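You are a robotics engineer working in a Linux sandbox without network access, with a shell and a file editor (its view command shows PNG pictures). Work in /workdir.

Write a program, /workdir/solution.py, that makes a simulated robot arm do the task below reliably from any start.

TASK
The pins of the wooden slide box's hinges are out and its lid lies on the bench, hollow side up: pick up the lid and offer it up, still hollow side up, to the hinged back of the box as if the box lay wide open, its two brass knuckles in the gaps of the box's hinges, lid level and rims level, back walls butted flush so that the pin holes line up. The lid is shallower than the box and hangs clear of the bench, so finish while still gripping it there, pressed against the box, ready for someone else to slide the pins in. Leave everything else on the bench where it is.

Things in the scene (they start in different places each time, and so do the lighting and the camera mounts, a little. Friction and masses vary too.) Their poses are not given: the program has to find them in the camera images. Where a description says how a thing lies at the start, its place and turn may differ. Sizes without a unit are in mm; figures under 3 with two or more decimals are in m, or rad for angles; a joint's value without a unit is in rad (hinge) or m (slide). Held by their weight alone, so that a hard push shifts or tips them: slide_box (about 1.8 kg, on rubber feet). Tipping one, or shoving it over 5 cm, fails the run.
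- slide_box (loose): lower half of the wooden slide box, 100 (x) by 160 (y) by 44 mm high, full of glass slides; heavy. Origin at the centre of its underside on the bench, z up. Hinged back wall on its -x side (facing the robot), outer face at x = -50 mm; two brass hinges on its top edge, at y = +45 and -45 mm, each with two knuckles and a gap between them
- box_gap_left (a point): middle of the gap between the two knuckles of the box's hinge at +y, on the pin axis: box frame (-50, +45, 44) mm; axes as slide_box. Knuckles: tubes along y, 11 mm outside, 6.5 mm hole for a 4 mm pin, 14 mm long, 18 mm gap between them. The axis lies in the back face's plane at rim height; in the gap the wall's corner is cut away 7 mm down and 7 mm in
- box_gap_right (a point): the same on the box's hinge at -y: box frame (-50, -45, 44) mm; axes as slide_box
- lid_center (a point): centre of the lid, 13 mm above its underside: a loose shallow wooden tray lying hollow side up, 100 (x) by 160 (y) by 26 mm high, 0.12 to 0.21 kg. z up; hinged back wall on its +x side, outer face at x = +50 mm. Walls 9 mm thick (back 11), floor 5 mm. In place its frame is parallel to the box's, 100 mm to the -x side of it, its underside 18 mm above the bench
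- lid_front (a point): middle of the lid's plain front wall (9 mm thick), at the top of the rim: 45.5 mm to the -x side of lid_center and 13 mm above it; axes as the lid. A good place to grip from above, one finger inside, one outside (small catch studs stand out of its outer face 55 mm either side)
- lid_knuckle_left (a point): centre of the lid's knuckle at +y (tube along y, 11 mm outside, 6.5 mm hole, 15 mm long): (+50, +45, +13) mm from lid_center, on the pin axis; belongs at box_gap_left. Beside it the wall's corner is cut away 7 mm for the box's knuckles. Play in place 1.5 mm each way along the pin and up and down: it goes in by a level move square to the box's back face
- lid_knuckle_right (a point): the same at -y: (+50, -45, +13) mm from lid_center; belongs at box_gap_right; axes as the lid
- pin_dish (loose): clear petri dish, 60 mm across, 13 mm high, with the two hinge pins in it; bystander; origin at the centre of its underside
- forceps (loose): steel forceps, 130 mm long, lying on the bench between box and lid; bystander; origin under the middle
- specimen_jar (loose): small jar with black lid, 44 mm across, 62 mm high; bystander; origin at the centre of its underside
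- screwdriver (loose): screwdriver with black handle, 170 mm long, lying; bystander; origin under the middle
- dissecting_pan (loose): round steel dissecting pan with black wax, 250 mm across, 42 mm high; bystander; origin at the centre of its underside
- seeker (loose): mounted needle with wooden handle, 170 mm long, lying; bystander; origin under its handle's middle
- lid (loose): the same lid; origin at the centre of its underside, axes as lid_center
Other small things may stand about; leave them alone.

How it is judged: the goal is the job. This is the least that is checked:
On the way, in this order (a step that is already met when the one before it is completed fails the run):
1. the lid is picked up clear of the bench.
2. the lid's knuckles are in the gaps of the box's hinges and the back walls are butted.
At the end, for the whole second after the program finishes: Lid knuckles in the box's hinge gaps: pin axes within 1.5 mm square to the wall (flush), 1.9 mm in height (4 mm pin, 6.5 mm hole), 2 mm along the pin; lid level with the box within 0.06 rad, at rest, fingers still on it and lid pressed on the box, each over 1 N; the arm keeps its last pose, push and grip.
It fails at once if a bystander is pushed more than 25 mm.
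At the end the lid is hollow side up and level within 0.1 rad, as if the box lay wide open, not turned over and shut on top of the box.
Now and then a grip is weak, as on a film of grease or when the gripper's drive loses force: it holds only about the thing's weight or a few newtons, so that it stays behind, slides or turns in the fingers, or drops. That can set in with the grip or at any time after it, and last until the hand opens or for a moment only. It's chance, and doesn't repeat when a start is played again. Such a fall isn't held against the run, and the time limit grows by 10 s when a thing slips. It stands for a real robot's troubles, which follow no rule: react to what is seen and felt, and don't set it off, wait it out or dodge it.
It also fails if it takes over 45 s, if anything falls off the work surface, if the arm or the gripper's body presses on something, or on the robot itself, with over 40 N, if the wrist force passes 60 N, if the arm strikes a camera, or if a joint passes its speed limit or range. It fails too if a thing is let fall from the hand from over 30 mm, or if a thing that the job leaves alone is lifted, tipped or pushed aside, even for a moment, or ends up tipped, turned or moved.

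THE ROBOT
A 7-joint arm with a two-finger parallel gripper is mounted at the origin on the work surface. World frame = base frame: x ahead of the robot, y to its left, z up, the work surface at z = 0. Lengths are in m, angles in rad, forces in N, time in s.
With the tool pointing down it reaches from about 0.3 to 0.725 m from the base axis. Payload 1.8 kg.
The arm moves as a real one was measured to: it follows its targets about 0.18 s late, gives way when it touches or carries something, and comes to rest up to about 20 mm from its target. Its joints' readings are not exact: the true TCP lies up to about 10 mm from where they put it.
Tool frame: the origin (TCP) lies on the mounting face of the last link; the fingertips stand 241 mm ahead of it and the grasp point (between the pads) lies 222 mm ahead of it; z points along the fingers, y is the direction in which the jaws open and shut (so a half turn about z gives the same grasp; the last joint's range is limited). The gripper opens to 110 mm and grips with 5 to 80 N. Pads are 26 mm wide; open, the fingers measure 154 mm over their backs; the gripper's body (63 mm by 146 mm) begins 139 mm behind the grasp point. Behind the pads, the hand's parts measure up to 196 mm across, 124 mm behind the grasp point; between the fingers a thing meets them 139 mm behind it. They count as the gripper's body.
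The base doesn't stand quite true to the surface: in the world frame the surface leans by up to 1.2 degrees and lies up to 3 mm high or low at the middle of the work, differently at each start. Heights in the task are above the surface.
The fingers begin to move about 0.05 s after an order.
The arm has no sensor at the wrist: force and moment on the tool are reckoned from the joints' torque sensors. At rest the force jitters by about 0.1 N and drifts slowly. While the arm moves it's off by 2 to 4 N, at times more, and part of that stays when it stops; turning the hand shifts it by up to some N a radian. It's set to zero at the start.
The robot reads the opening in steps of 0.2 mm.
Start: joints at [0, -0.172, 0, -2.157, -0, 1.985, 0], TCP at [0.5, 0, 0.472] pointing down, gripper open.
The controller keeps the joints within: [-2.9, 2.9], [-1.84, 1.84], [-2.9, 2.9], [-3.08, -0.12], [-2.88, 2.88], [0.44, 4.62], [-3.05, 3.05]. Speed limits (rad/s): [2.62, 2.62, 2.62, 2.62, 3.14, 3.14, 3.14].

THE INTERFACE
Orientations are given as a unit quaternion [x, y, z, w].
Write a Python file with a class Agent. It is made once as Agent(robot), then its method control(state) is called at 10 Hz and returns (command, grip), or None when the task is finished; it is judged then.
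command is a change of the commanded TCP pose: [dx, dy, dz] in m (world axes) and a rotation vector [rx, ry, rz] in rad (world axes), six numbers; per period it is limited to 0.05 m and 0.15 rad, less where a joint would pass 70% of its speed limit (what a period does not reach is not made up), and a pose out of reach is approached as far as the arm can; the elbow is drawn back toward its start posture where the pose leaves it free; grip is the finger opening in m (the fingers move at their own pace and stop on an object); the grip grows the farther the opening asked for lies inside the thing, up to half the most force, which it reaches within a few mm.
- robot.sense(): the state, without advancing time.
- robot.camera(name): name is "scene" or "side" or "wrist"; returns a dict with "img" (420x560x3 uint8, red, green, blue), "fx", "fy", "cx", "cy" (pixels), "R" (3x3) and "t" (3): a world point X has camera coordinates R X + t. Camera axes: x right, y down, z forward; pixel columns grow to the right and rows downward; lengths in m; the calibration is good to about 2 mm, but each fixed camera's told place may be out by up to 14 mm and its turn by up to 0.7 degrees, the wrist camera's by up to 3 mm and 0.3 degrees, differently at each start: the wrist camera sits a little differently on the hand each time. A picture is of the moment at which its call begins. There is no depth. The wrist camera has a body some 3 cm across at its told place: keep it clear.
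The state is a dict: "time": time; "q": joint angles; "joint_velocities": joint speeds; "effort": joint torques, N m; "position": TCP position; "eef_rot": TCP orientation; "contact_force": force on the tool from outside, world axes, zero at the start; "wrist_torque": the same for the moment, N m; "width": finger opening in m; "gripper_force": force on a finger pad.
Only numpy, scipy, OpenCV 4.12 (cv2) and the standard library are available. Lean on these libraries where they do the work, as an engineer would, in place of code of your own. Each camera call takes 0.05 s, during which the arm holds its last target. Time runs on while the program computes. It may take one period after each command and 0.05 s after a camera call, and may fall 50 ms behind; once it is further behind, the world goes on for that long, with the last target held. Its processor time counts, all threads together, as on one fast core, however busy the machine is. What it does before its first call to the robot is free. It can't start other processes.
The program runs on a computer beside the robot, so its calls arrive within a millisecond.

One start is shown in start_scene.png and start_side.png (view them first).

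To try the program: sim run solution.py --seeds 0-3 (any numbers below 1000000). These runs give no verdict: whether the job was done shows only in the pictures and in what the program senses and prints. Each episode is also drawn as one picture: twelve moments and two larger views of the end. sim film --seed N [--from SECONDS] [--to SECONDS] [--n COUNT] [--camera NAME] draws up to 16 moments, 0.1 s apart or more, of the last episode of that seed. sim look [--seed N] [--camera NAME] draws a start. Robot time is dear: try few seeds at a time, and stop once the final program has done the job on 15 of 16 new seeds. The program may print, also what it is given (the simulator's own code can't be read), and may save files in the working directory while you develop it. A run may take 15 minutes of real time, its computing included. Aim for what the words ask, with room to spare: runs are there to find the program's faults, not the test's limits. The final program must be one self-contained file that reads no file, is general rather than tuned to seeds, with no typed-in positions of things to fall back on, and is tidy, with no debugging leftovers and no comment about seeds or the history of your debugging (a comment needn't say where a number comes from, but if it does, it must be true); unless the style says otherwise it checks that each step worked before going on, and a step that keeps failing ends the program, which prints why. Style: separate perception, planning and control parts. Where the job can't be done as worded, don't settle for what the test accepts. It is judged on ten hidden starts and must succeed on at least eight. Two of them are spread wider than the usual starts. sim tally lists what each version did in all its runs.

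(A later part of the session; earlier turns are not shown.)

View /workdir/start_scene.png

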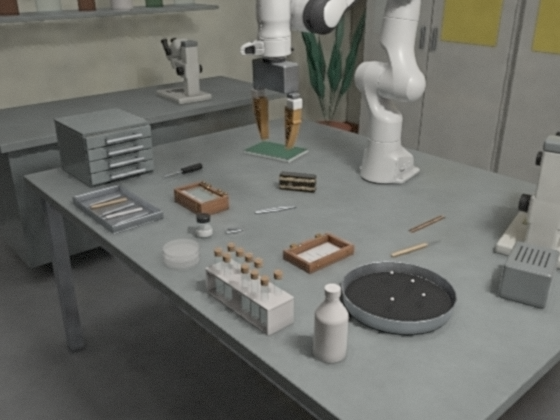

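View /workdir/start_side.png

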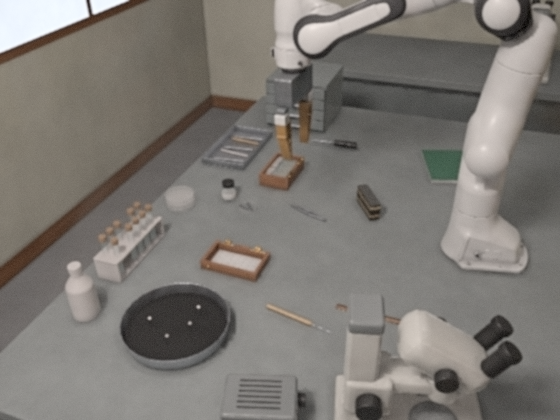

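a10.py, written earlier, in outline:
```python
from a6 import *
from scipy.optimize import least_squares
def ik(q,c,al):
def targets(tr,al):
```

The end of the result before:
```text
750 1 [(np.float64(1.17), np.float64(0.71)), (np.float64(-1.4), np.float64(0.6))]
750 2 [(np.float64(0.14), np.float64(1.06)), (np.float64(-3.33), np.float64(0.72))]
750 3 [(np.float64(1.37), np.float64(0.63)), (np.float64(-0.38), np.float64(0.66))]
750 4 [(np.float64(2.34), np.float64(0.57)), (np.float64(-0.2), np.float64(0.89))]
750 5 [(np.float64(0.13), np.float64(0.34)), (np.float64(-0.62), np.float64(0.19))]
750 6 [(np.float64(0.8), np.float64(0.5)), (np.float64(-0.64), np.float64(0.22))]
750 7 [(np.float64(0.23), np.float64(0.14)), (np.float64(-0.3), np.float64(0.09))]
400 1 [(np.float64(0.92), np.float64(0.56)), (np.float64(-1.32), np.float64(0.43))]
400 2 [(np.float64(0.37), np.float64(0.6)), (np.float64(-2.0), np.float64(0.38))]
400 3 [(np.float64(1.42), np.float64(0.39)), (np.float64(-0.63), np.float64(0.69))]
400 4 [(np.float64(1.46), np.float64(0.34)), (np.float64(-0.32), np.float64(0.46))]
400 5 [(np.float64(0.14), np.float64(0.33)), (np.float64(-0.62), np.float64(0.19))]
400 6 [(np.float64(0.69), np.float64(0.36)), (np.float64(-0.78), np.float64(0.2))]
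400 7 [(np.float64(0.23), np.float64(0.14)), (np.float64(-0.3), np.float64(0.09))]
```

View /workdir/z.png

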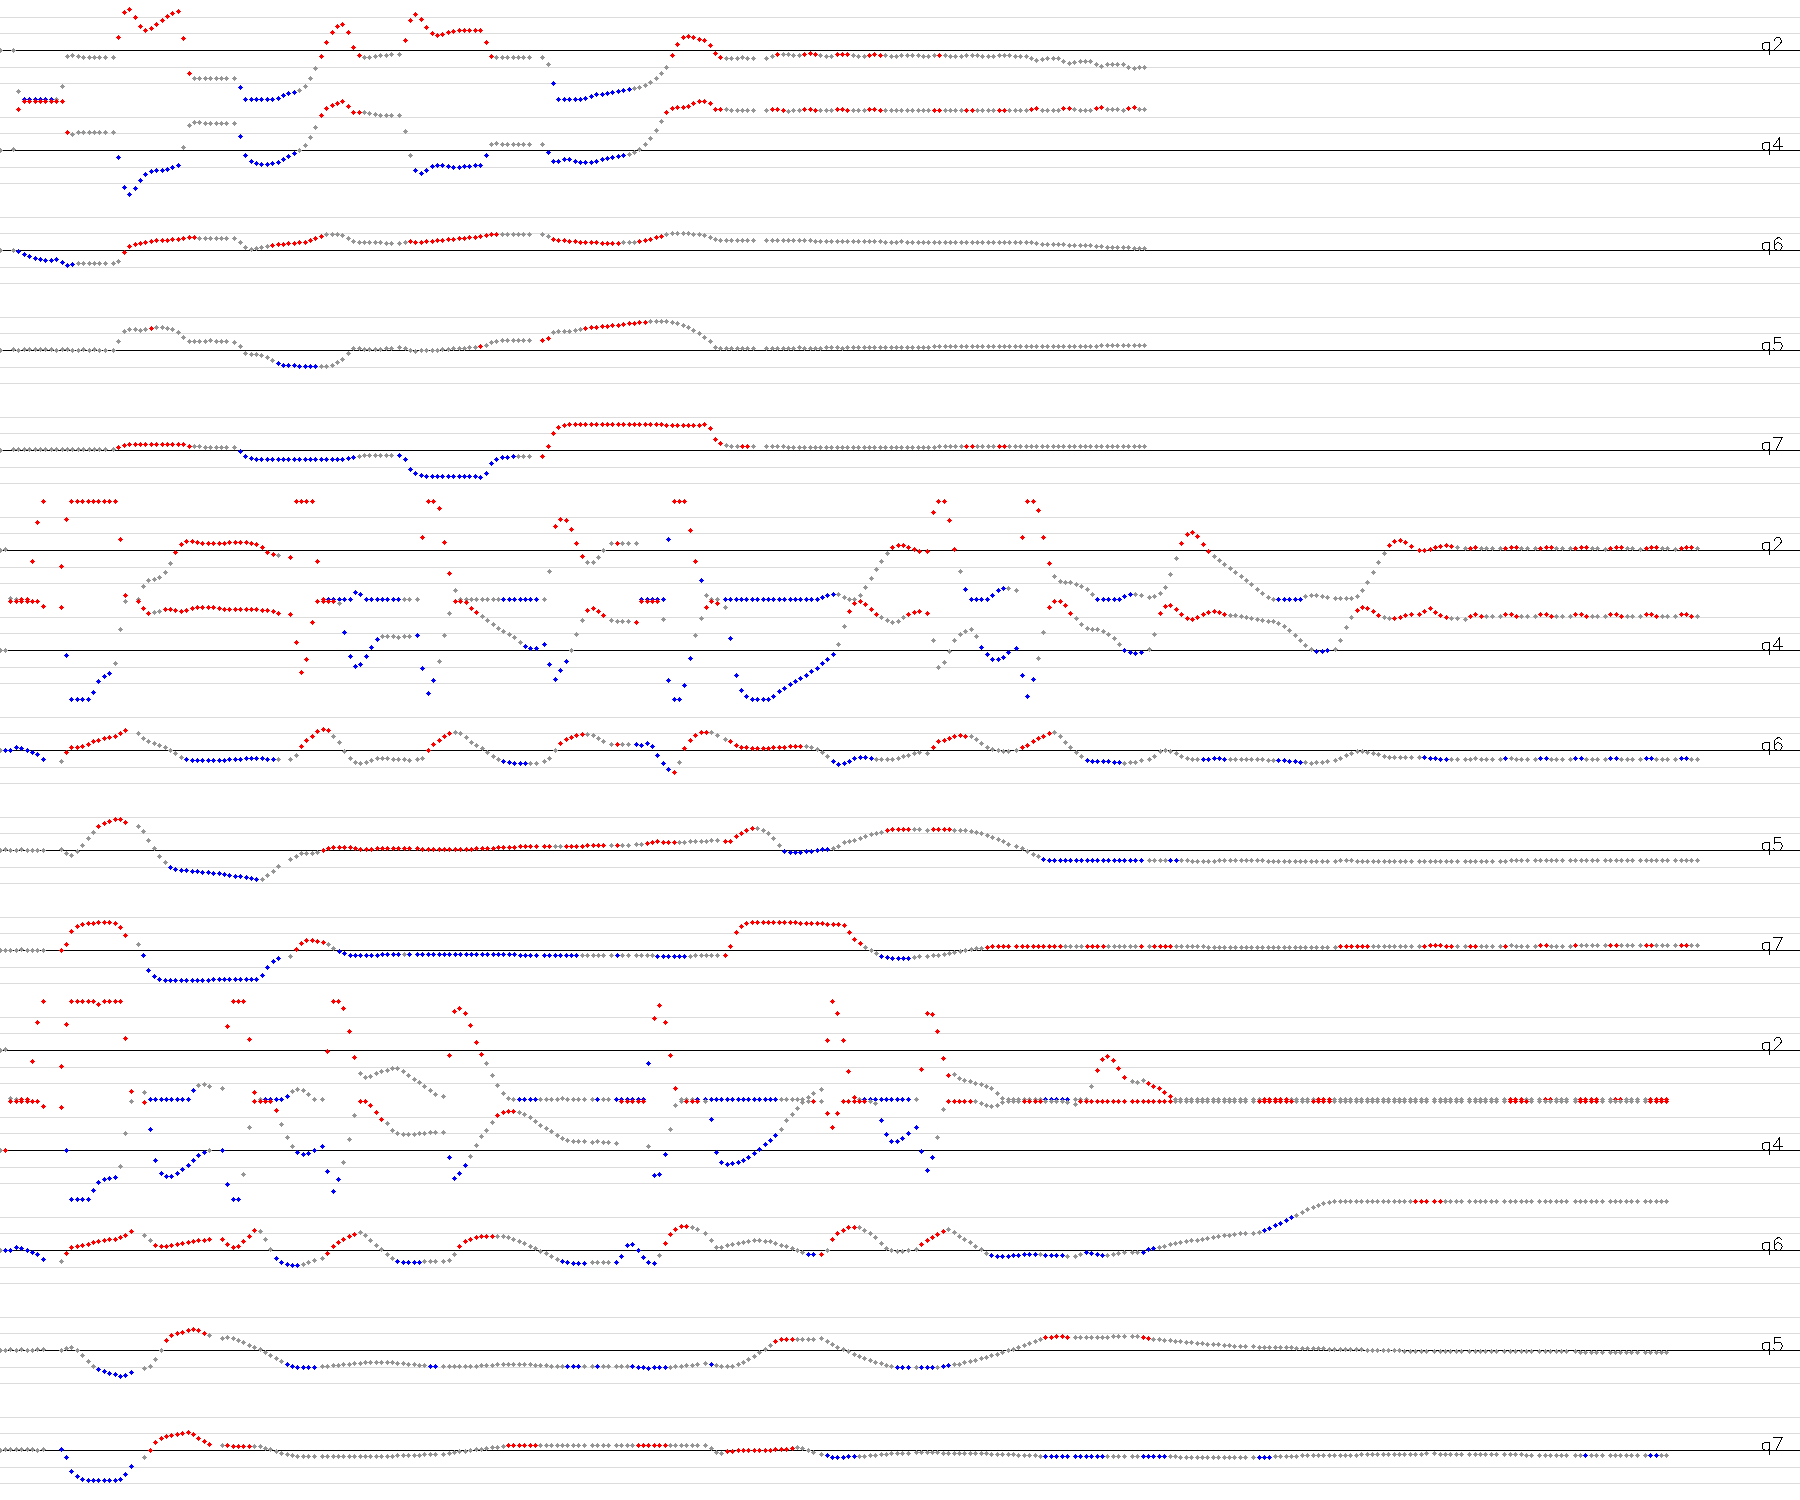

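```bash
cd /workdir; cat > a14.py <<'E'
from a10 import *
KQ=np.array([40,30,50,25,35,25,10.]);KD=np.array([4,6,5,5,3,2,1.])
def frames(q):
    T=np.eye(4); F=[]
    for (a,d,al),th in zip(DH,q): T=T@pose((a,0,0),(al*np.pi/2,0,0))@pose((0,0,d),(0,0,th)); F.append(T)
    return F
def mass(q):
    F=frames(q); M=np.zeros((7,7))
    for n,p,m in ((3,F[3][:3,3],4.5),(4,F[5][:3,3],3.5),(7,apply(F[6],[0,0,.03]),2.2)):
        J=np.array([np.cross(f[:3,2],p-f[:3,3])*(i<n) for i,f in enumerate(F)]).T; M+=m*J.T@J
    return M
# delay,al,kq,kx,kr,kd,dx,dr,m,arm,f7,b2,b4,b6
P0=np.r_[.05,.075,1,500,15,1,37,2,1,.2,1.1,1.3,1.1,1.,.4,.7,.25,-1,.7,0]
def dyn(P,J,M0,q,v,qd,dt,ext=0):
    A=J[:3].T@J[:3];B=J[3:].T@J[3:]; c=lambda i:P[:,i,None,None]
    K=c(2)*np.diag(KQ)+c(3)*A+c(4)*B; D=c(5)*np.diag(KD)+c(6)*A+c(7)*B; M=c(8)*M0+c(9)*np.eye(7)
    b=np.zeros_like(q); b[:,[1,3,5]]=P[:,17:20]
    r=(M@v[...,None]+dt*K@(qd-q)[...,None])[...,0]+dt*(ext-b); H=M+dt*D; v=v.copy()
    for it in range(6):
        for j in range(7):
            x=r[:,j]-(H[:,j]*v).sum(1)+H[:,j,j]*v[:,j]; v[:,j]=np.sign(x)*np.maximum(abs(x)-dt*P[:,10+j],0)/H[:,j,j]
    return q+v*dt,v
if __name__=='__main__':
  dt=.0125; P=P0.copy(); h=np.maximum(abs(P0)*.03,.001); h[17:]=.03; pre=[]
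  for tr in TR:
    ts=np.array([s[0]['time'] for s in tr]); qs=np.array([s[0]['q'] for s in tr]); pre.append((ts,qs,[fk(q)[1] for q in qs],[mass(q) for q in qs]))
  for it in range(8):
    PP=np.r_[[P],P+np.diag(h)]; R=[]
    for tr,(ts,qs,Js,Ms) in zip(TR,pre):
        tt=np.arange(int(ts[-1]/dt)+2)*dt; a=targets(tr,P[1]); b=targets(tr,PP[2,1])
        qd=np.array([[np.interp(tt-p[0],*( (b[0],b[1][:,j]) if i==2 else (a[0],a[1][:,j]))) for j in range(7)] for i,p in enumerate(PP)]).transpose(2,0,1)
        q=qd[0].copy(); v=q*0; o=[]
        for k,t in enumerate(tt):
            o.append(q); i=min(np.searchsorted(ts,t),len(ts)-1); q,v=dyn(PP,Js[i],Ms[i],q,v,qd[k],dt)
        e=np.array(o)[np.round(ts/dt).astype(int)]-qs[:,None]
        R.append(np.einsum('tij,tpj->tip',np.array(Js),e)*np.array([2,2,2,1,1,1])[:,None])
    R=np.concatenate(R); print(R[...,0].std(0)); R=R.reshape(-1,len(PP)); Jm=R[:,1:]-R[:,:1]; w=1/np.sqrt(1+(R[:,0]/.002)**2)
    Jm[:,2]=0
    P-=np.clip(np.linalg.solve(Jm.T@(Jm*w[:,None])+2e-6*np.eye(len(P)),Jm.T@(w*R[:,0])),-10,10)*h
  print(P); np.save('P.npy',P)
E
time python3 a14.py
```

```text
[0.0026 0.0069 0.006  0.0069 0.0052 0.018 ]
[0.001  0.0019 0.0014 0.0052 0.0033 0.0069]
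[0.0009 0.0013 0.0012 0.0043 0.0027 0.0036]
[0.0009 0.0012 0.0012 0.0036 0.0025 0.0025]
[0.0009 0.001  0.0012 0.003  0.0022 0.002 ]
[0.0009 0.0009 0.0011 0.0027 0.0021 0.0019]
[0.0009 0.0009 0.0011 0.0026 0.002  0.0018]
[0.0009 0.0009 0.0011 0.0026 0.002  0.0018]
[  0.0607   0.098    1.     377.2277  13.9719   1.1508  37.8489   2.1117   1.0924   0.0822   0.9894   1.0061   0.9432   0.7285   0.8819   0.7318   0.2947  -0.8447   0.5491  -0.0742]

real	0m33.085s
user	0m34.254s
sys	0m0.128s
```

```bash
cd /workdir; cat > arm.py <<'E'


# ----------------------------------------------------------------- control

# Modified Denavit-Hartenberg parameters (a, d, twist in quarter turns).
LINKS = [(0, 0.333, 0), (0, 0, -1), (0, 0.316, 1), (0.0825, 0, 1), (-0.0825, 0.384, -1), (0, 0, 1), (0.088, 0.107, 1)]


def jacobian(q):
    T, axes, origins = np.eye(4), [], []
    for (a, d, twist), angle in zip(LINKS, q):
        T = T @ pose((a, 0, 0), (twist * np.pi / 2, 0, 0)) @ pose((0, 0, d), (0, 0, angle))
        axes.append(T[:3, 2])
        origins.append(T[:3, 3])
    return np.c_[np.cross(axes, T[:3, 3] - np.array(origins)), axes].T


def difference(A, B):
    """The move from pose B to pose A, in world axes."""
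    return np.r_[A[:3, 3] - B[:3, 3], Rotation.from_matrix(A[:3, :3] @ B[:3, :3].T).as_rotvec()]


def moved(T, move):
    result = pose(rotvec=move[3:]) @ T
    result[:3, 3] = T[:3, 3] + move[:3]
    return result


class Arm:
    """Leads the hand to goals, and makes up for the joints' friction and for the load.

    The arm acts as a spring toward its commanded pose, with dry friction in each joint. The
    command is therefore offset from the wanted pose by the stretch that overcomes both.
    """

    JOINT_SPRING, TOOL_SPRING = np.array([40, 30, 50, 25, 35, 25, 10]), np.repeat([380, 14], 3)
    JOINT_DAMPER, TOOL_DAMPER = np.array([4.6, 6.9, 5.8, 5.8, 3.5, 2.3, 1.2]), np.repeat([38, 2], 3)
    FRICTION = 0.85 * np.array([1.0, 1.0, 0.95, 0.73, 0.88, 0.73, 0.3])
    CLOSE_ENOUGH = np.array([1, 0.6, 1, 0.6, 2, 1.5, 1.5]) * 1e-3
    # Joints 1 and 3 keep sliding against each other as the elbow drifts, so they do not stick.
    STICKS = np.array([0, 1, 0, 1, 1, 1, 1])

    def __init__(self, robot):
        self.robot = robot
        state = robot.sense()
        self.wanted = tool_pose(state) @ HAND
        self.commanded = self.previous = tool_pose(state)
        self.load = np.array([0, -0.85, 0, 0.55, 0, 0, 0])
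        self.pace = 0.0
        self.opening = 0.11

    def hand(self):
        return tool_pose(self.robot.sense()) @ HAND

    def step(self, goal, speed=0.035, learn=True, push=np.zeros(3)):
        """One period's command toward the goal, at most `speed` metres further."""
        self._advance(goal, speed)
        state = self.robot.sense()
        tool, J = tool_pose(state), jacobian(state["q"])
        to_joints = np.linalg.pinv(J)
        spring = np.diag(self.JOINT_SPRING) + J.T @ (self.TOOL_SPRING[:, None] * J)
        if learn:
            self._learn_load(state, J, spring @ to_joints)
        wanted = self.wanted @ inv(HAND)
        direction = np.clip(to_joints @ difference(wanted, tool) / self.CLOSE_ENOUGH, -1, 1)
        torque = self.load + self.FRICTION * self.STICKS * direction
        torque = torque + J.T @ np.r_[push, np.cross(self.wanted[:3, 3] - tool[:3, 3], push)]
        command = difference(moved(wanted, J @ np.linalg.solve(spring, torque)), self.commanded)
        command /= max(1, np.linalg.norm(command[:3]) / 0.049, np.linalg.norm(command[3:]) / 0.149)
        self.previous, self.commanded = self.commanded, moved(self.commanded, command)
        return command, self.opening

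    def _advance(self, goal, speed):
        """Move the wanted pose on, with gentle starts and stops. The turn never passes the half turn."""
        turn = yaw_of(goal) - yaw_of(self.wanted)
        move = difference(pose(rotvec=(0, 0, -turn)) @ goal, self.wanted)
        move[:3] = goal[:3, 3] - self.wanted[:3, 3]
        length = max(np.linalg.norm(move[:3]), 0.25 * abs(turn), 0.25 * np.linalg.norm(move[3:]), 1e-9)
        braking = np.sqrt(ACCELERATION * (2 * length + ACCELERATION / 4)) - ACCELERATION / 2
        self.pace = min(speed, self.pace + ACCELERATION, braking, length)
        share = self.pace / length
        self.wanted = moved(moved(self.wanted, move * share), np.r_[0, 0, 0, 0, 0, turn * share])

    def _learn_load(self, state, J, spring):
        """Whatever torque the spring gives beyond damping and friction is load."""
        rate, tool = state["joint_velocities"], tool_pose(state)
        if np.abs(rate).max() > 0.25:
            return
        stretch = 0.4 * difference(self.commanded, tool) + 0.6 * difference(self.previous, tool)
        excess = spring @ stretch - self.JOINT_DAMPER * rate - J.T @ (self.TOOL_DAMPER * (J @ rate)) - self.load
        sliding = np.sign(rate) * (np.abs(rate) > 0.004)
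        friction = np.where(sliding, sliding * self.FRICTION, np.clip(excess, -self.FRICTION, self.FRICTION))
        friction[[0, 2]] = self.FRICTION[[0, 2]] * sliding[0] * (sliding[0] == sliding[2])
        self.load = self.load + LG * (excess - friction)


LG=0.25
ACCELERATION = 0.008  # metres per period, per period
HAND = pose((0, 0, 0.241), (np.pi, 0, 0))  # at the fingertips, z up
E
cat > off.py <<'E'
from a14 import *
import sys
exec(open('arm.py').read())
np.set_printoptions(precision=1)
class Fake:
    def __init__(s,P): s.P=P[None]; s.q=Q0[None].copy(); s.v=s.q*0; s.t=0; s.ts=[0];s.Q=[Q0]; s.m=0; s.rng=np.random.default_rng(0)
    def sense(s):
        T=fk(s.q[0])[0]; return dict(time=s.t,q=s.q[0],joint_velocities=s.v[0]+s.rng.normal(0,.0008,7),position=T[:3,3],eef_rot=Rotation.from_matrix(T[:3,:3]).as_quat())
    def adv(s,T):
        J=fk(s.q[0])[1];M=mass(s.q[0])
        for k in range(round(T/.0125)):
            qd=np.array([np.interp(s.t-s.P[0,0],s.ts,np.array(s.Q[-40:])[:,j]) if 0 else np.interp(s.t-s.P[0,0],s.ts[-8:],np.array(s.Q[-8:])[:,j]) for j in range(7)])
            s.q,s.v=dyn(s.P,J,M,s.q,s.v,qd[None],.0125,J[2]*-9.8*s.m); s.t+=.0125
    def cmd(s,c):
        s.ts+=[s.t+1e-6,s.t+.1]; s.Q+=[s.Q[-1],ik(s.Q[-1],c,.098)]; s.adv(.1)
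def trial(P,show):
    r=Fake(P); a=Arm(r); out=[]; rng=np.random.default_rng(1)
    def go(G,n,sp=.035,cam=False,name=''):
        E=[]
        for i in range(n):
            if cam: r.adv(.05)
            g=G(i) if callable(G) else G
            r.cmd(a.step(g@pose(rng.normal(0,1e-4,3)*cam,rng.normal(0,5e-4,3)*cam),sp)[0]); e=difference(a.hand(),g)*1e3; E.append(e)
            if show: print(name,'%.2f'%r.t,e,a.load)
        E=np.array(E); bad=np.nonzero((np.linalg.norm(E[:,:3],axis=1)>.8)|(np.linalg.norm(E[:,3:],axis=1)>5))[0]
        out.append(f"{name}:{bad[-1]+1 if len(bad) else 0}/{n}({np.abs(E[-6:,1:3]).max():.1f})")
    go(pose((.62,-.2,.09),(0,0,.8)),30,name='hov')
    go(pose((.62,-.2,.01),(0,0,.8)),20,.012,True,'desc'); r.m=.2
    go(pose((.62,-.2,.08),(0,0,.8)),10,.02,True,'lift')
    go(pose((.48,.17,.08),(0,0,1.3)),26,name='carry')
    go(pose((.49,.17,.028),(0.01,-.01,1.3)),20,.012,True,'down')
    go(pose((.49,.172,.027),(0.01,-.01,1.31)),12,.012,True,'corr')
    go(pose((.49,.170,.028),(0.0,-.01,1.30)),12,.012,True,'corr')
    go(lambda i:pose((.49+.0015*i,.170,.028),(0.0,-.01,1.30)),14,.012,True,'ins')
    print(' '.join(out))
if __name__=='__main__':
  P=np.load('P.npy'); trial(P,len(sys.argv)>1)
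  for k in (.8,1.2): Q=P.copy(); Q[10:17]*=k; trial(Q,0)
  Q=P.copy(); Q[3]=480; trial(Q,0)
E
python3 off.py v
```

```text
hov 0.10 [-120.1  200.   141.4   -0.     0.  -800. ] [-0.  -0.8  0.   0.6  0.   0.   0. ]
hov 0.20 [-119.6  199.7  140.8    0.2   -0.2 -791.6] [-0.1 -0.7 -0.1  0.6  0.   0.  -0. ]
hov 0.30 [-116.   195.9  137.7    2.2   -3.7 -762.3] [-0.6 -0.3 -0.7  0.6 -0.1  0.  -0.1]
hov 0.40 [-108.8  184.5  130.5    4.7   -7.8 -711.7] [-0.6 -0.3 -0.7  0.6 -0.1  0.  -0.1]
hov 0.50 [ -98.2  165.   118.6    6.3  -11.4 -639.8] [-0.6 -0.3 -0.7  0.6 -0.1  0.  -0.1]
hov 0.60 [ -85.5  138.9  102.4    4.1  -13.8 -551. ] [-0.6 -0.3 -0.7  0.6 -0.1  0.  -0.1]
hov 0.70 [ -72.4  110.    83.6   -1.4  -12.7 -453.1] [-0.6 -0.3 -0.7  0.6 -0.1  0.  -0.1]
hov 0.80 [ -58.8   83.4   64.     0.1   -9.1 -353.8] [-0.6 -0.3 -0.7  0.6 -0.1  0.  -0.1]
hov 0.90 [ -44.8   58.2   44.8    1.9   -6.3 -254. ] [-0.6 -0.3 -0.7  0.6 -0.1  0.  -0.1]
hov 1.00 [ -31.6   34.7   27.     1.    -3.7 -164.4] [-0.6 -0.3 -0.7  0.6 -0.1  0.  -0.1]
hov 1.10 [-20.7  14.9  12.   -1.8  -0.6 -93. ] [-0.6 -0.3 -0.7  0.6 -0.1  0.  -0.1]
hov 1.20 [-12.4   0.8   1.1  -5.1   2.6 -43.2] [-0.6 -0.3 -0.7  0.6 -0.1  0.  -0.1]
hov 1.30 [ -6.3  -6.5  -4.9  -7.4   3.5 -16.7] [-0.6 -0.3 -0.7  0.6 -0.1  0.  -0.1]
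hov 1.40 [-1.9 -7.6 -6.6 -7.8  1.6 -6. ] [-0.1 -1.2 -0.   0.7  0.  -0.  -0.1]
hov 1.50 [ 0.5 -5.  -5.3 -6.3  0.1 -1.3] [ 0.1 -1.7  0.2  0.7  0.1 -0.1 -0. ]
hov 1.60 [ 1.7 -1.7 -3.  -4.2 -0.8  3.1] [-0.  -1.7  0.2  0.7  0.1 -0.1 -0. ]
hov 1.70 [ 1.8  0.3  0.  -2.6 -1.5  5.5] [-0.2 -1.7  0.   0.7  0.1 -0.1 -0. ]
hov 1.80 [ 1.3  0.9  2.2 -1.8 -2.1  4.8] [-0.4 -1.4 -0.1  0.6  0.1 -0.1 -0. ]
hov 1.90 [ 0.7  0.5  3.  -1.1 -2.6  2.5] [-0.4 -1.1 -0.2  0.4  0.1 -0.1 -0. ]
hov 2.00 [-0.1  0.   2.3  0.2 -1.5  1. ] [-0.4 -0.7 -0.1  0.4  0.1 -0.1 -0. ]
hov 2.10 [-0.8 -0.2  1.4  1.3 -0.2  0.1] [-0.3 -0.7 -0.1  0.4  0.1 -0.1 -0. ]
hov 2.20 [-1.1 -0.2  0.4  1.8  1.2 -0.1] [-0.2 -0.7 -0.1  0.4  0.1 -0.1 -0. ]
hov 2.30 [-1.3  0.1 -0.2  2.2  2.1 -0.1] [-0.1 -0.7 -0.1  0.4  0.1 -0.1 -0. ]
hov 2.40 [-1.2  0.6 -0.4  2.5  2.2 -0.1] [-0.1 -0.8 -0.1  0.5  0.1 -0.  -0. ]
hov 2.50 [-0.9  0.9 -0.4  1.9  2.   0.1] [-0.  -0.8 -0.2  0.5  0.1 -0.  -0. ]
hov 2.60 [-0.7  0.8 -0.4  0.9  1.8  1.2] [-0.  -0.8 -0.3  0.6  0.2 -0.  -0. ]
hov 2.70 [-0.4  1.  -0.3  1.7  1.   1.4] [-0.1 -0.8 -0.4  0.6  0.3  0.  -0. ]
hov 2.80 [-0.2  1.2 -0.2  3.3  0.3  1.1] [-0.1 -0.8 -0.5  0.6  0.3  0.  -0. ]
hov 2.90 [-0.2  1.  -0.1  4.  -0.2  0.5] [-0.1 -0.8 -0.5  0.6  0.3  0.  -0. ]
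hov 3.00 [-0.4  0.1 -0.   1.8  0.3  0.6] [ 0.  -0.8 -0.5  0.6  0.3  0.  -0. ]
desc 3.15 [-0.5 -0.3 80.  -0.6  1.2  0.3] [ 0.  -0.8 -0.5  0.6  0.3  0.  -0. ]
desc 3.30 [ 0.4  0.5 77.2  1.3 -0.9  1. ] [-0.  -0.7 -0.5  0.6  0.3 -0.  -0. ]
desc 3.45 [ 1.   0.8 67.5  3.4 -2.9  0.8] [-0.  -0.6 -0.5  0.6  0.3 -0.  -0. ]
desc 3.60 [ 0.6  0.3 53.8  2.8 -1.8 -0. ] [-0.1 -0.8 -0.3  0.7  0.3 -0.  -0. ]
desc 3.75 [ 0.1 -0.1 40.3  2.  -0.1 -0.3] [-0.  -1.1 -0.3  0.8  0.3 -0.  -0. ]
desc 3.90 [-0.1 -0.3 28.7  1.1  0.4 -0.2] [-0.  -1.4 -0.3  1.   0.3 -0.  -0. ]
desc 4.05 [ 0.1  0.2 18.1  1.  -0.3  0.5] [-0.1 -1.5 -0.2  1.   0.3 -0.  -0. ]
desc 4.20 [ 0.1  1.   7.9  2.5 -0.9  0.8] [-0.1 -1.6 -0.2  1.   0.3 -0.  -0. ]
desc 4.35 [-0.2  0.7  1.5  2.6  0.   0.4] [-0.2 -1.7 -0.1  1.1  0.3 -0.  -0. ]
desc 4.50 [-0.3  0.7  0.5  2.6  0.4  0.3] [-0.2 -1.8 -0.2  1.1  0.3 -0.  -0. ]
desc 4.65 [ 0.2  0.6  0.9  2.3 -0.5  0.2] [-0.2 -1.7 -0.3  1.   0.3  0.  -0. ]
desc 4.80 [ 0.3  0.4  1.   1.7 -0.6 -0. ] [-0.1 -1.6 -0.3  1.   0.3  0.  -0. ]
desc 4.95 [ 0.3  0.3  1.   1.4 -0.5  0.1] [-0.  -1.6 -0.4  1.   0.3  0.  -0. ]
desc 5.10 [ 0.3  0.3  1.   1.4 -0.6  0.1] [-0.  -1.5 -0.4  0.9  0.3  0.  -0. ]
desc 5.25 [ 0.3  0.3  1.   1.4 -0.6  0.1] [-0.1 -1.5 -0.4  0.9  0.3  0.  -0. ]
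desc 5.40 [ 0.2  0.2  1.   1.1 -0.5 -0.2] [-0.1 -1.4 -0.4  0.9  0.3  0.  -0. ]
desc 5.55 [ 0.2  0.2  1.   1.1 -0.5 -0.3] [-0.1 -1.3 -0.4  0.9  0.3  0.  -0. ]
desc 5.70 [ 0.2  0.1  1.   1.1 -0.5 -0.4] [-0.1 -1.2 -0.4  0.9  0.3  0.  -0. ]
desc 5.85 [ 0.2  0.1  1.   1.1 -0.5 -0.4] [-0.1 -1.1 -0.4  0.9  0.3  0.  -0. ]
desc 6.00 [ 0.2  0.1  1.   1.1 -0.5 -0.4] [-0.1 -1.1 -0.4  0.9  0.3  0.  -0. ]
lift 6.15 [ -0.8  -0.1 -70.8   0.2   2.8   0. ] [-0.1 -1.1 -0.4  0.9  0.4  0.  -0. ]
lift 6.30 [ -0.5  -0.3 -69.5  -0.1   2.7  -0.3] [-0.  -1.2 -0.4  1.   0.4  0.  -0. ]
lift 6.45 [  0.2  -0.1 -59.6   1.1   3.8  -0.1] [ 0.  -1.7 -0.4  1.2  0.4  0.  -0. ]
lift 6.60 [  1.4   0.  -40.    2.    3.3   0.7] [ 0.  -1.8 -0.4  1.1  0.4  0.1 -0. ]
lift 6.75 [  1.9   0.2 -17.7   1.9   0.7   1.1] [ 0.  -1.8 -0.4  1.1  0.4  0.1 -0. ]
lift 6.90 [ 1.5  0.4 -2.1  1.4 -1.9  1.2] [-0.  -1.2 -0.5  0.8  0.4  0.1 -0. ]
lift 7.05 [ 1.1  0.2  2.2  0.3 -2.9  0.5] [-0.  -0.8 -0.5  0.8  0.4  0.  -0. ]
lift 7.20 [-1.1  0.8  0.2  2.2  1.2  0.1] [-0.  -0.8 -0.5  0.8  0.4  0.  -0. ]
lift 7.35 [-2.3  1.  -2.   3.8  4.6 -0.5] [-0.  -1.2 -0.5  1.   0.4  0.  -0. ]
lift 7.50 [-2.2  0.5 -3.4  2.5  5.2 -0.2] [-0.  -1.5 -0.4  1.1  0.4  0.1 -0. ]
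carry 7.60 [ 138.2 -369.8   -3.     0.5    4.6 -500.3] [ 0.  -1.9 -0.4  1.3  0.4  0.1 -0. ]
carry 7.70 [ 138.7 -368.2   -2.4    0.4    3.3 -496.9] [ 0.3 -2.  -0.3  1.3  0.4  0.1 -0. ]
carry 7.80 [ 137.7 -361.4   -2.     1.6    1.6 -485.9] [ 0.8 -2.2  0.2  1.   0.3  0.1 -0. ]
carry 7.90 [ 134.2 -346.8   -2.1    3.4    1.  -465.6] [ 1.7 -2.4  0.7  0.7  0.3  0.1 -0.1]
carry 8.00 [ 127.7 -322.5   -2.4    3.9    1.7 -434.4] [ 1.7 -2.4  0.7  0.7  0.3  0.1 -0.1]
carry 8.10 [ 118.2 -289.5   -2.4    4.7    3.6 -394.9] [ 1.7 -2.4  0.7  0.7  0.3  0.1 -0.1]
carry 8.20 [ 106.3 -252.4   -2.     5.8    5.6 -351.3] [ 1.7 -2.4  0.7  0.7  0.3  0.1 -0.1]
carry 8.30 [  92.6 -215.6   -1.3    6.6    7.2 -306.5] [ 1.7 -2.4  0.7  0.7  0.3  0.1 -0.1]
carry 8.40 [  78.1 -180.6   -0.7    6.8    8.1 -261.6] [ 1.7 -2.4  0.7  0.7  0.3  0.1 -0.1]
carry 8.50 [  63.4 -147.6   -0.3    5.9    8.2 -216.7] [ 1.7 -2.4  0.7  0.7  0.3  0.1 -0.1]
carry 8.60 [  49.  -115.6    0.1    4.     7.9 -171.7] [ 1.7 -2.4  0.7  0.7  0.3  0.1 -0.1]
carry 8.70 [  34.9  -83.9    0.3    1.7    7.1 -126.8] [ 1.7 -2.4  0.7  0.7  0.3  0.1 -0.1]
carry 8.80 [ 21.5 -53.4   0.6  -0.6   5.6 -84.2] [ 1.7 -2.4  0.7  0.7  0.3  0.1 -0.1]
carry 8.90 [ 10.1 -27.1   0.9  -2.    2.8 -47.9] [ 1.7 -2.4  0.7  0.7  0.3  0.1 -0.1]
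carry 9.00 [  1.4  -7.4   1.2  -0.7   0.7 -21.9] [ 1.7 -2.4  0.7  0.7  0.3  0.1 -0.1]
carry 9.10 [-3.8  3.5  1.4  0.1 -0.2 -5. ] [ 1.7 -2.4  0.7  0.7  0.3  0.1 -0.1]
carry 9.20 [-5.1  7.1  1.4  0.1 -0.3  2.8] [ 0.7 -2.1  0.2  1.   0.3  0.2 -0.1]
carry 9.30 [-4.5  5.7  1.4  0.1 -0.6  3.5] [ 0.1 -2.  -0.2  1.1  0.3  0.2 -0.1]
carry 9.40 [-3.1  1.7  1.2 -0.3 -0.4  2. ] [-0.1 -1.9 -0.3  1.1  0.3  0.2 -0.1]
carry 9.50 [-2.  -1.8  0.8 -0.7  0.1  0.6] [-0.1 -1.8  0.   1.2  0.3  0.2 -0.1]
carry 9.60 [-1.4 -3.2  0.5 -0.9  0.6 -0.3] [ 0.  -1.8  0.3  1.3  0.3  0.2 -0. ]
carry 9.70 [-1.2 -2.6  0.3 -1.   0.8  0.7] [ 0.1 -1.8  0.6  1.3  0.3  0.2 -0. ]
carry 9.80 [-1.2 -1.2  0.2 -0.9  0.8  2.6] [ 0.1 -1.7  0.7  1.4  0.3  0.2 -0. ]
carry 9.90 [-1.2 -0.   0.2 -0.9  0.6  3.5] [-0.  -1.7  0.6  1.4  0.3  0.2  0. ]
carry 10.00 [-1.   0.5  0.2 -1.   0.4  3.3] [-0.1 -1.7  0.5  1.4  0.3  0.2  0. ]
carry 10.10 [-0.8  0.3  0.1 -1.2  0.3  2.6] [-0.2 -1.7  0.5  1.4  0.3  0.2  0. ]
down 10.25 [-10.5  -0.4  52.1 -14.5   2.    1.3] [-0.2 -1.7  0.5  1.4  0.3  0.2  0. ]
down 10.40 [ -9.   -0.4  49.2 -12.9  -0.1  -0. ] [-0.1 -1.6  0.5  1.4  0.3  0.2  0. ]
down 10.55 [-6.8 -0.  40.1 -9.4 -2.5 -1.2] [-0.1 -1.6  0.5  1.4  0.3  0.1  0. ]
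down 10.70 [-5.2 -0.2 27.1 -6.2 -1.7 -1.4] [-0.1 -1.7  0.5  1.4  0.3  0.1  0. ]
down 10.85 [-3.5 -0.5 14.1 -3.4 -0.1 -1. ] [-0.  -2.   0.5  1.5  0.2  0.1  0. ]
down 11.00 [-2.2 -0.7  3.9 -1.4  0.9 -0.2] [ 0.  -2.3  0.5  1.5  0.2  0.1  0. ]
down 11.15 [-1.8 -0.8 -0.4 -1.1  2.6  0.1] [ 0.  -2.5  0.5  1.7  0.2  0.1  0. ]
down 11.30 [-0.4 -0.4  0.3 -1.   0.5  0.3] [ 0.  -2.5  0.5  1.7  0.2  0.1  0. ]
down 11.45 [ 0.8  0.2  1.1 -0.9 -1.8  0.9] [ 0.  -2.4  0.5  1.6  0.2  0.1  0. ]
down 11.60 [ 0.5  1.2  1.2  2.5 -0.6 -3.5] [ 0.  -2.3  0.4  1.6  0.1  0.1  0. ]
down 11.75 [ 0.5  1.4  1.1  3.  -0.4 -4.5] [-0.  -2.3  0.4  1.6  0.   0.1  0. ]
down 11.90 [ 0.6  0.9  1.1  1.8 -0.7 -2.9] [-0.1 -2.2  0.4  1.5  0.   0.1  0. ]
down 12.05 [ 0.7  0.5  1.   1.1 -0.9 -2.1] [-0.  -2.2  0.4  1.5  0.   0.1  0. ]
down 12.20 [ 0.6  0.2  0.9  0.4 -0.7 -2.1] [-0.  -2.1  0.4  1.4  0.   0.1  0. ]
down 12.35 [ 0.4  0.2  0.8  0.1 -0.5 -1.9] [ 0.  -2.1  0.3  1.3  0.   0.1  0. ]
down 12.50 [ 0.3  0.1  0.7 -0.2 -0.4 -0.8] [ 0.  -2.   0.3  1.3  0.   0.1  0. ]
down 12.65 [ 0.4 -0.1  0.7 -0.9 -0.6 -0.7] [ 0.  -2.   0.3  1.3  0.   0.1  0. ]
down 12.80 [ 0.3 -0.   0.7 -1.  -0.7 -0.1] [ 0.  -2.   0.3  1.3  0.   0.1  0. ]
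down 12.95 [ 0.2  0.4  0.6  0.7 -0.  -1. ] [ 0.  -2.   0.3  1.3 -0.   0.1  0. ]
down 13.10 [ 0.3  0.2  0.6  0.4 -0.1 -1. ] [ 0.  -1.9  0.3  1.3 -0.   0.1  0. ]
corr 13.25 [  0.2  -2.2   1.5  -0.7  -0.2 -10.9] [-0.  -1.9  0.4  1.3 -0.   0.1  0. ]
corr 13.40 [-0.3 -1.1  1.2 -1.1  0.3 -5.2] [ 0.  -1.9  0.3  1.3 -0.   0.1  0. ]
corr 13.55 [-0.4 -0.5  0.7 -0.9  0.1 -1.5] [ 0.  -1.8  0.3  1.3 -0.   0.2  0. ]
corr 13.70 [-0.4 -0.5  0.4 -0.9  0.1 -0.6] [ 0.  -1.8  0.3  1.3 -0.   0.2  0. ]
corr 13.85 [-0.4 -0.5  0.3 -1.2  0.1 -0.5] [ 0.  -1.8  0.3  1.3 -0.   0.2  0. ]
corr 14.00 [-0.4 -0.   0.3  0.5  0.2 -0.9] [ 0.  -1.8  0.3  1.3 -0.   0.2  0. ]
corr 14.15 [-0.5  0.3  0.3  1.7  0.6 -0.6] [ 0.  -1.8  0.3  1.3 -0.   0.2  0. ]
corr 14.30 [-0.4 -0.1  0.2  0.8  0.4 -0.7] [-0.  -1.8  0.3  1.3 -0.   0.2  0. ]
corr 14.45 [-0.4 -0.1  0.1  0.2  0.3 -0.4] [ 0.  -1.7  0.3  1.3 -0.   0.2  0. ]
corr 14.60 [-0.5 -0.1  0.  -0.3  0.3 -0.1] [ 0.1 -1.7  0.3  1.3 -0.   0.2  0. ]
corr 14.75 [-0.5 -0.1  0.  -0.4  0.4  0. ] [ 0.1 -1.7  0.2  1.3 -0.   0.2  0. ]
corr 14.90 [-0.5 -0.1 -0.  -0.4  0.5  0. ] [ 0.1 -1.7  0.2  1.3 -0.   0.2  0. ]
corr 15.05 [-0.5  1.8 -1.1  6.9  6.1  9.9] [ 0.  -1.7  0.2  1.4 -0.   0.2  0. ]
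corr 15.20 [ 0.   0.7 -1.   4.2  4.8  5.4] [ 0.  -1.7  0.2  1.4 -0.   0.2 -0. ]
corr 15.35 [ 0.4  0.8 -0.9  2.9  3.1  2.6] [ 0.1 -1.8  0.2  1.3 -0.1  0.2 -0. ]
corr 15.50 [ 0.5  1.  -0.8  2.9  2.6  2.1] [ 0.2 -1.9  0.1  1.3 -0.1  0.2 -0. ]
corr 15.65 [ 0.7  0.9 -0.5  2.5  1.9  1.9] [ 0.2 -1.9  0.   1.3 -0.1  0.2  0. ]
corr 15.80 [ 0.6  0.6 -0.4  1.8  1.6  1.1] [ 0.2 -1.9 -0.   1.2 -0.2  0.2  0. ]
corr 15.95 [ 0.5  0.3 -0.4  1.3  1.2  0.5] [ 0.3 -1.9 -0.   1.2 -0.2  0.2  0. ]
corr 16.10 [ 0.3  0.3 -0.3  1.2  1.   0.4] [ 0.3 -1.9 -0.1  1.2 -0.2  0.2  0. ]
corr 16.25 [ 0.1  0.2 -0.1  1.2  0.9  0.4] [ 0.3 -2.  -0.1  1.2 -0.2  0.2  0. ]
corr 16.40 [ 0.1  0.2 -0.   1.1  0.8  0.3] [ 0.3 -2.  -0.1  1.2 -0.2  0.2  0.1]
corr 16.55 [ 0.1  0.2 -0.   1.   0.7  0.4] [ 0.3 -2.  -0.1  1.2 -0.2  0.2  0.1]
corr 16.70 [ 0.1  0.2 -0.   1.   0.7  0.1] [ 0.3 -2.  -0.1  1.2 -0.2  0.2  0.1]
ins 16.85 [ 0.2  0.  -0.1  0.6  0.3 -0.8] [ 0.3 -2.  -0.1  1.2 -0.2  0.2  0.1]
ins 17.00 [-1.4  0.1 -0.1  0.5  0.4 -0.7] [ 0.3 -2.  -0.1  1.2 -0.2  0.2  0.1]
ins 17.15 [-2.9  0.1 -0.1  0.6  0.3 -0.7] [ 0.3 -2.  -0.1  1.2 -0.2  0.2  0.1]
ins 17.30 [-3.5  0.2  0.4  0.9 -0.9 -1.1] [ 0.2 -2.  -0.1  1.3 -0.2  0.2  0.1]
ins 17.45 [-3.4  0.3  0.9  1.4 -2.6 -1.8] [ 0.1 -1.9 -0.   1.3 -0.2  0.2  0.1]
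ins 17.60 [-2.8  0.3  0.8  1.7 -3.8 -1.8] [ 0.1 -1.8 -0.   1.3 -0.2  0.2  0. ]
ins 17.75 [-2.5  0.2  0.4  1.7 -3.9 -1.8] [ 0.1 -1.8 -0.   1.3 -0.2  0.1  0. ]
ins 17.90 [-2.5  0.2  0.1  1.4 -3.1 -1.3] [ 0.1 -1.8 -0.   1.3 -0.2  0.1  0. ]
ins 18.05 [-2.7  0.3  0.1  1.1 -2.5 -0.8] [ 0.1 -1.8 -0.   1.3 -0.2  0.1  0. ]
ins 18.20 [-2.7  0.3  0.3  0.9 -2.3 -0.4] [ 0.1 -1.8 -0.   1.3 -0.2  0.   0. ]
ins 18.35 [-2.7  0.2  0.3  0.8 -2.1 -0.4] [ 0.1 -1.8 -0.   1.3 -0.2  0.   0. ]
ins 18.50 [-2.9  0.2  0.3  0.4 -1.2 -0. ] [ 0.  -1.8 -0.   1.3 -0.2  0.   0. ]
ins 18.65 [-2.8  0.3  0.2  0.5 -1.8  0. ] [-0.  -1.8 -0.   1.3 -0.2  0.   0. ]
ins 18.80 [-3.   0.3  0.2  0.2 -1.1  0.3] [-0.  -1.8 -0.1  1.3 -0.2  0.   0. ]
hov:29/30(1.2) desc:20/20(1.0) lift:10/10(17.7) carry:26/26(3.2) down:15/20(0.8) corr:3/12(0.3) corr:6/12(0.4) ins:14/14(0.3)
hov:29/30(1.0) desc:19/20(1.3) lift:10/10(16.9) carry:26/26(2.7) down:20/20(1.0) corr:4/12(0.4) corr:2/12(0.3) ins:14/14(0.4)
hov:26/30(0.9) desc:20/20(0.9) lift:10/10(19.0) carry:26/26(3.1) down:8/20(0.4) corr:11/12(1.2) corr:12/12(0.9) ins:14/14(0.7)
hov:30/30(0.8) desc:18/20(1.8) lift:10/10(13.5) carry:24/26(3.1) down:16/20(0.9) corr:2/12(0.3) corr:4/12(0.3) ins:14/14(0.3)
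```

```bash
cd /workdir; python3 - <<'E'
s=open('arm.py').read()
s=s.replace("> 0.25:\n            return","> RM or self.pace > PM:\n            return")
s=s.replace("stretch = 0.4 * difference(self.commanded, tool) + 0.6 * difference(self.previous, tool)","arrived = np.clip((state[\"time\"] - self.sent_at - self.DELAY) / 0.1, 0, 1)\n        stretch = arrived * difference(self.commanded, tool) + (1 - arrived) * difference(self.previous, tool)")
s=s.replace("        self.pace = 0.0\n","        self.pace = self.sent_at = 0.0\n")
s=s.replace("        return command, self","        self.sent_at = state[\"time\"]\n        return command, self")
s=s.replace("    FRICTION = 0.85","    DELAY = 0.06\n    FRICTION = KF")
s=s.replace("LG=0.25\n","")
s=s.replace("        torque = self.load + self.F","        if learn and self.pace < PM:\n            self.load = self.load + KI * self.FRICTION * direction * (np.abs(state[\"joint_velocities\"]) < 0.004)\n        torque = self.load + self.F")
open('arm.py','w').write(s)
s=open('off.py').read()
s=s.replace("exec(open('arm.py').read())","KF,LG,RM,PM,KI=map(float,sys.argv[1:6])\nexec(open('arm.py').read())").replace("len(sys.argv)>1","len(sys.argv)>6").replace("r.m=.2","r.m=.2; a.load+=fk(r.q[0])[1][2]*1.6")
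open('off.py','w').write(s)
E
for p in ".85 .25 .1 .005 0" ".95 .25 .1 .005 0" ".95 .25 .06 .005 .05" ".85 .25 .1 .005 .08" ".95 .15 .1 .005 .05" ".95 .4 .1 .005 .05" "1 .25 .1 .005 .0" ".95 .25 .25 .015 .05"; do (python3 off.py $p > "o_$p.txt") & done; wait; tail o_*; rm o_*
```

```text
==> o_.85 .25 .1 .005 .08.txt <==
hov:28/30(1.8) desc:16/20(1.0) lift:10/10(16.7) carry:24/26(3.3) down:12/20(0.5) corr:5/12(0.4) corr:12/12(0.6) ins:14/14(0.6)
hov:29/30(1.7) desc:14/20(0.4) lift:10/10(15.6) carry:26/26(2.9) down:14/20(0.6) corr:4/12(0.6) corr:4/12(0.3) ins:14/14(0.5)
hov:30/30(0.7) desc:19/20(1.7) lift:10/10(18.6) carry:23/26(2.2) down:12/20(0.4) corr:7/12(0.4) corr:7/12(0.7) ins:14/14(0.6)
hov:28/30(1.4) desc:18/20(0.9) lift:10/10(11.7) carry:22/26(2.7) down:20/20(0.3) corr:8/12(0.7) corr:11/12(0.4) ins:14/14(0.7)

==> o_.85 .25 .1 .005 0.txt <==
hov:26/30(0.9) desc:18/20(1.0) lift:10/10(16.8) carry:25/26(3.2) down:11/20(0.5) corr:11/12(0.8) corr:6/12(0.3) ins:14/14(0.3)
hov:29/30(1.5) desc:14/20(0.3) lift:10/10(15.4) carry:24/26(2.6) down:12/20(0.4) corr:2/12(0.4) corr:2/12(0.7) ins:14/14(0.3)
hov:22/30(0.6) desc:19/20(0.9) lift:10/10(17.2) carry:23/26(2.3) down:13/20(0.5) corr:2/12(0.3) corr:11/12(0.9) ins:14/14(0.7)
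hov:27/30(1.2) desc:16/20(1.2) lift:10/10(11.5) carry:22/26(2.7) down:11/20(0.5) corr:4/12(0.3) corr:4/12(0.3) ins:14/14(0.3)

==> o_.95 .15 .1 .005 .05.txt <==
hov:30/30(1.4) desc:16/20(0.8) lift:10/10(16.4) carry:25/26(2.9) down:13/20(0.3) corr:2/12(0.5) corr:2/12(0.4) ins:14/14(0.7)
hov:29/30(1.2) desc:14/20(0.5) lift:10/10(14.9) carry:26/26(2.3) down:17/20(1.0) corr:10/12(1.0) corr:12/12(0.6) ins:14/14(0.3)
hov:29/30(1.1) desc:17/20(1.1) lift:10/10(17.9) carry:24/26(2.5) down:12/20(0.5) corr:7/12(0.4) corr:8/12(1.0) ins:14/14(0.6)
hov:30/30(1.5) desc:17/20(0.6) lift:10/10(10.4) carry:26/26(2.0) down:16/20(0.7) corr:9/12(0.4) corr:2/12(0.3) ins:14/14(0.5)

==> o_.95 .25 .06 .005 .05.txt <==
hov:30/30(1.5) desc:18/20(1.1) lift:10/10(16.0) carry:26/26(3.2) down:14/20(0.4) corr:4/12(0.4) corr:6/12(0.4) ins:14/14(0.4)
hov:30/30(1.8) desc:16/20(0.8) lift:10/10(15.2) carry:26/26(2.7) down:19/20(1.2) corr:10/12(1.4) corr:12/12(0.6) ins:14/14(0.6)
hov:30/30(1.2) desc:17/20(0.8) lift:10/10(17.8) carry:26/26(3.2) down:19/20(0.9) corr:5/12(0.5) corr:7/12(0.4) ins:14/14(0.4)
hov:30/30(1.6) desc:17/20(0.8) lift:10/10(11.0) carry:26/26(2.6) down:17/20(0.7) corr:10/12(0.9) corr:4/12(0.2) ins:14/14(0.5)

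==> o_.95 .25 .1 .005 0.txt <==
hov:30/30(1.1) desc:16/20(0.7) lift:10/10(16.2) carry:26/26(3.1) down:19/20(0.7) corr:4/12(0.3) corr:2/12(0.3) ins:14/14(0.3)
hov:29/30(1.8) desc:16/20(1.2) lift:10/10(15.5) carry:24/26(2.8) down:19/20(1.1) corr:9/12(0.9) corr:12/12(0.8) ins:14/14(0.3)
hov:28/30(0.8) desc:20/20(1.2) lift:10/10(17.7) carry:23/26(2.8) down:12/20(0.4) corr:7/12(0.5) corr:8/12(0.7) ins:14/14(0.4)
hov:30/30(1.4) desc:17/20(0.9) lift:10/10(10.9) carry:22/26(2.5) down:17/20(0.6) corr:2/12(0.3) corr:5/12(0.4) ins:14/14(0.3)

==> o_.95 .25 .25 .015 .05.txt <==
hov:26/30(1.5) desc:14/20(0.5) lift:10/10(16.6) carry:23/26(3.8) down:11/20(0.6) corr:2/12(0.5) corr:12/12(0.9) ins:14/14(0.4)
hov:30/30(1.2) desc:16/20(0.8) lift:10/10(15.9) carry:25/26(4.1) down:20/20(1.0) corr:11/12(0.8) corr:4/12(0.5) ins:14/14(0.8)
hov:30/30(1.0) desc:15/20(0.6) lift:10/10(17.4) carry:23/26(4.3) down:14/20(0.5) corr:10/12(0.8) corr:6/12(0.5) ins:14/14(0.4)
hov:30/30(1.4) desc:17/20(0.6) lift:10/10(11.2) carry:26/26(2.9) down:19/20(0.9) corr:10/12(1.0) corr:2/12(0.7) ins:14/14(0.5)

==> o_.95 .4 .1 .005 .05.txt <==
hov:29/30(2.1) desc:15/20(0.7) lift:10/10(15.8) carry:24/26(3.4) down:12/20(0.7) corr:5/12(0.4) corr:12/12(0.9) ins:14/14(0.4)
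hov:30/30(2.6) desc:19/20(1.7) lift:10/10(15.6) carry:26/26(3.1) down:15/20(0.7) corr:12/12(0.7) corr:12/12(0.5) ins:14/14(0.6)
hov:30/30(0.9) desc:17/20(0.9) lift:10/10(17.7) carry:25/26(3.1) down:12/20(0.4) corr:5/12(0.3) corr:5/12(0.2) ins:14/14(0.6)
hov:30/30(1.8) desc:20/20(1.2) lift:10/10(11.5) carry:22/26(2.1) down:15/20(0.8) corr:12/12(0.8) corr:10/12(1.0) ins:14/14(0.4)

==> o_1 .25 .1 .005 .0.txt <==
hov:30/30(1.3) desc:16/20(0.8) lift:10/10(15.9) carry:24/26(2.7) down:13/20(0.3) corr:2/12(0.3) corr:2/12(0.5) ins:14/14(0.3)
hov:30/30(2.1) desc:20/20(1.0) lift:10/10(15.1) carry:26/26(2.3) down:20/20(1.4) corr:11/12(1.1) corr:12/12(1.0) ins:14/14(0.7)
hov:28/30(0.8) desc:17/20(0.8) lift:10/10(15.4) carry:23/26(3.2) down:12/20(0.3) corr:11/12(0.8) corr:8/12(0.5) ins:14/14(0.4)
hov:30/30(1.3) desc:20/20(0.7) lift:10/10(10.7) carry:22/26(2.3) down:17/20(0.8) corr:7/12(0.8) corr:12/12(0.6) ins:14/14(0.3)
```

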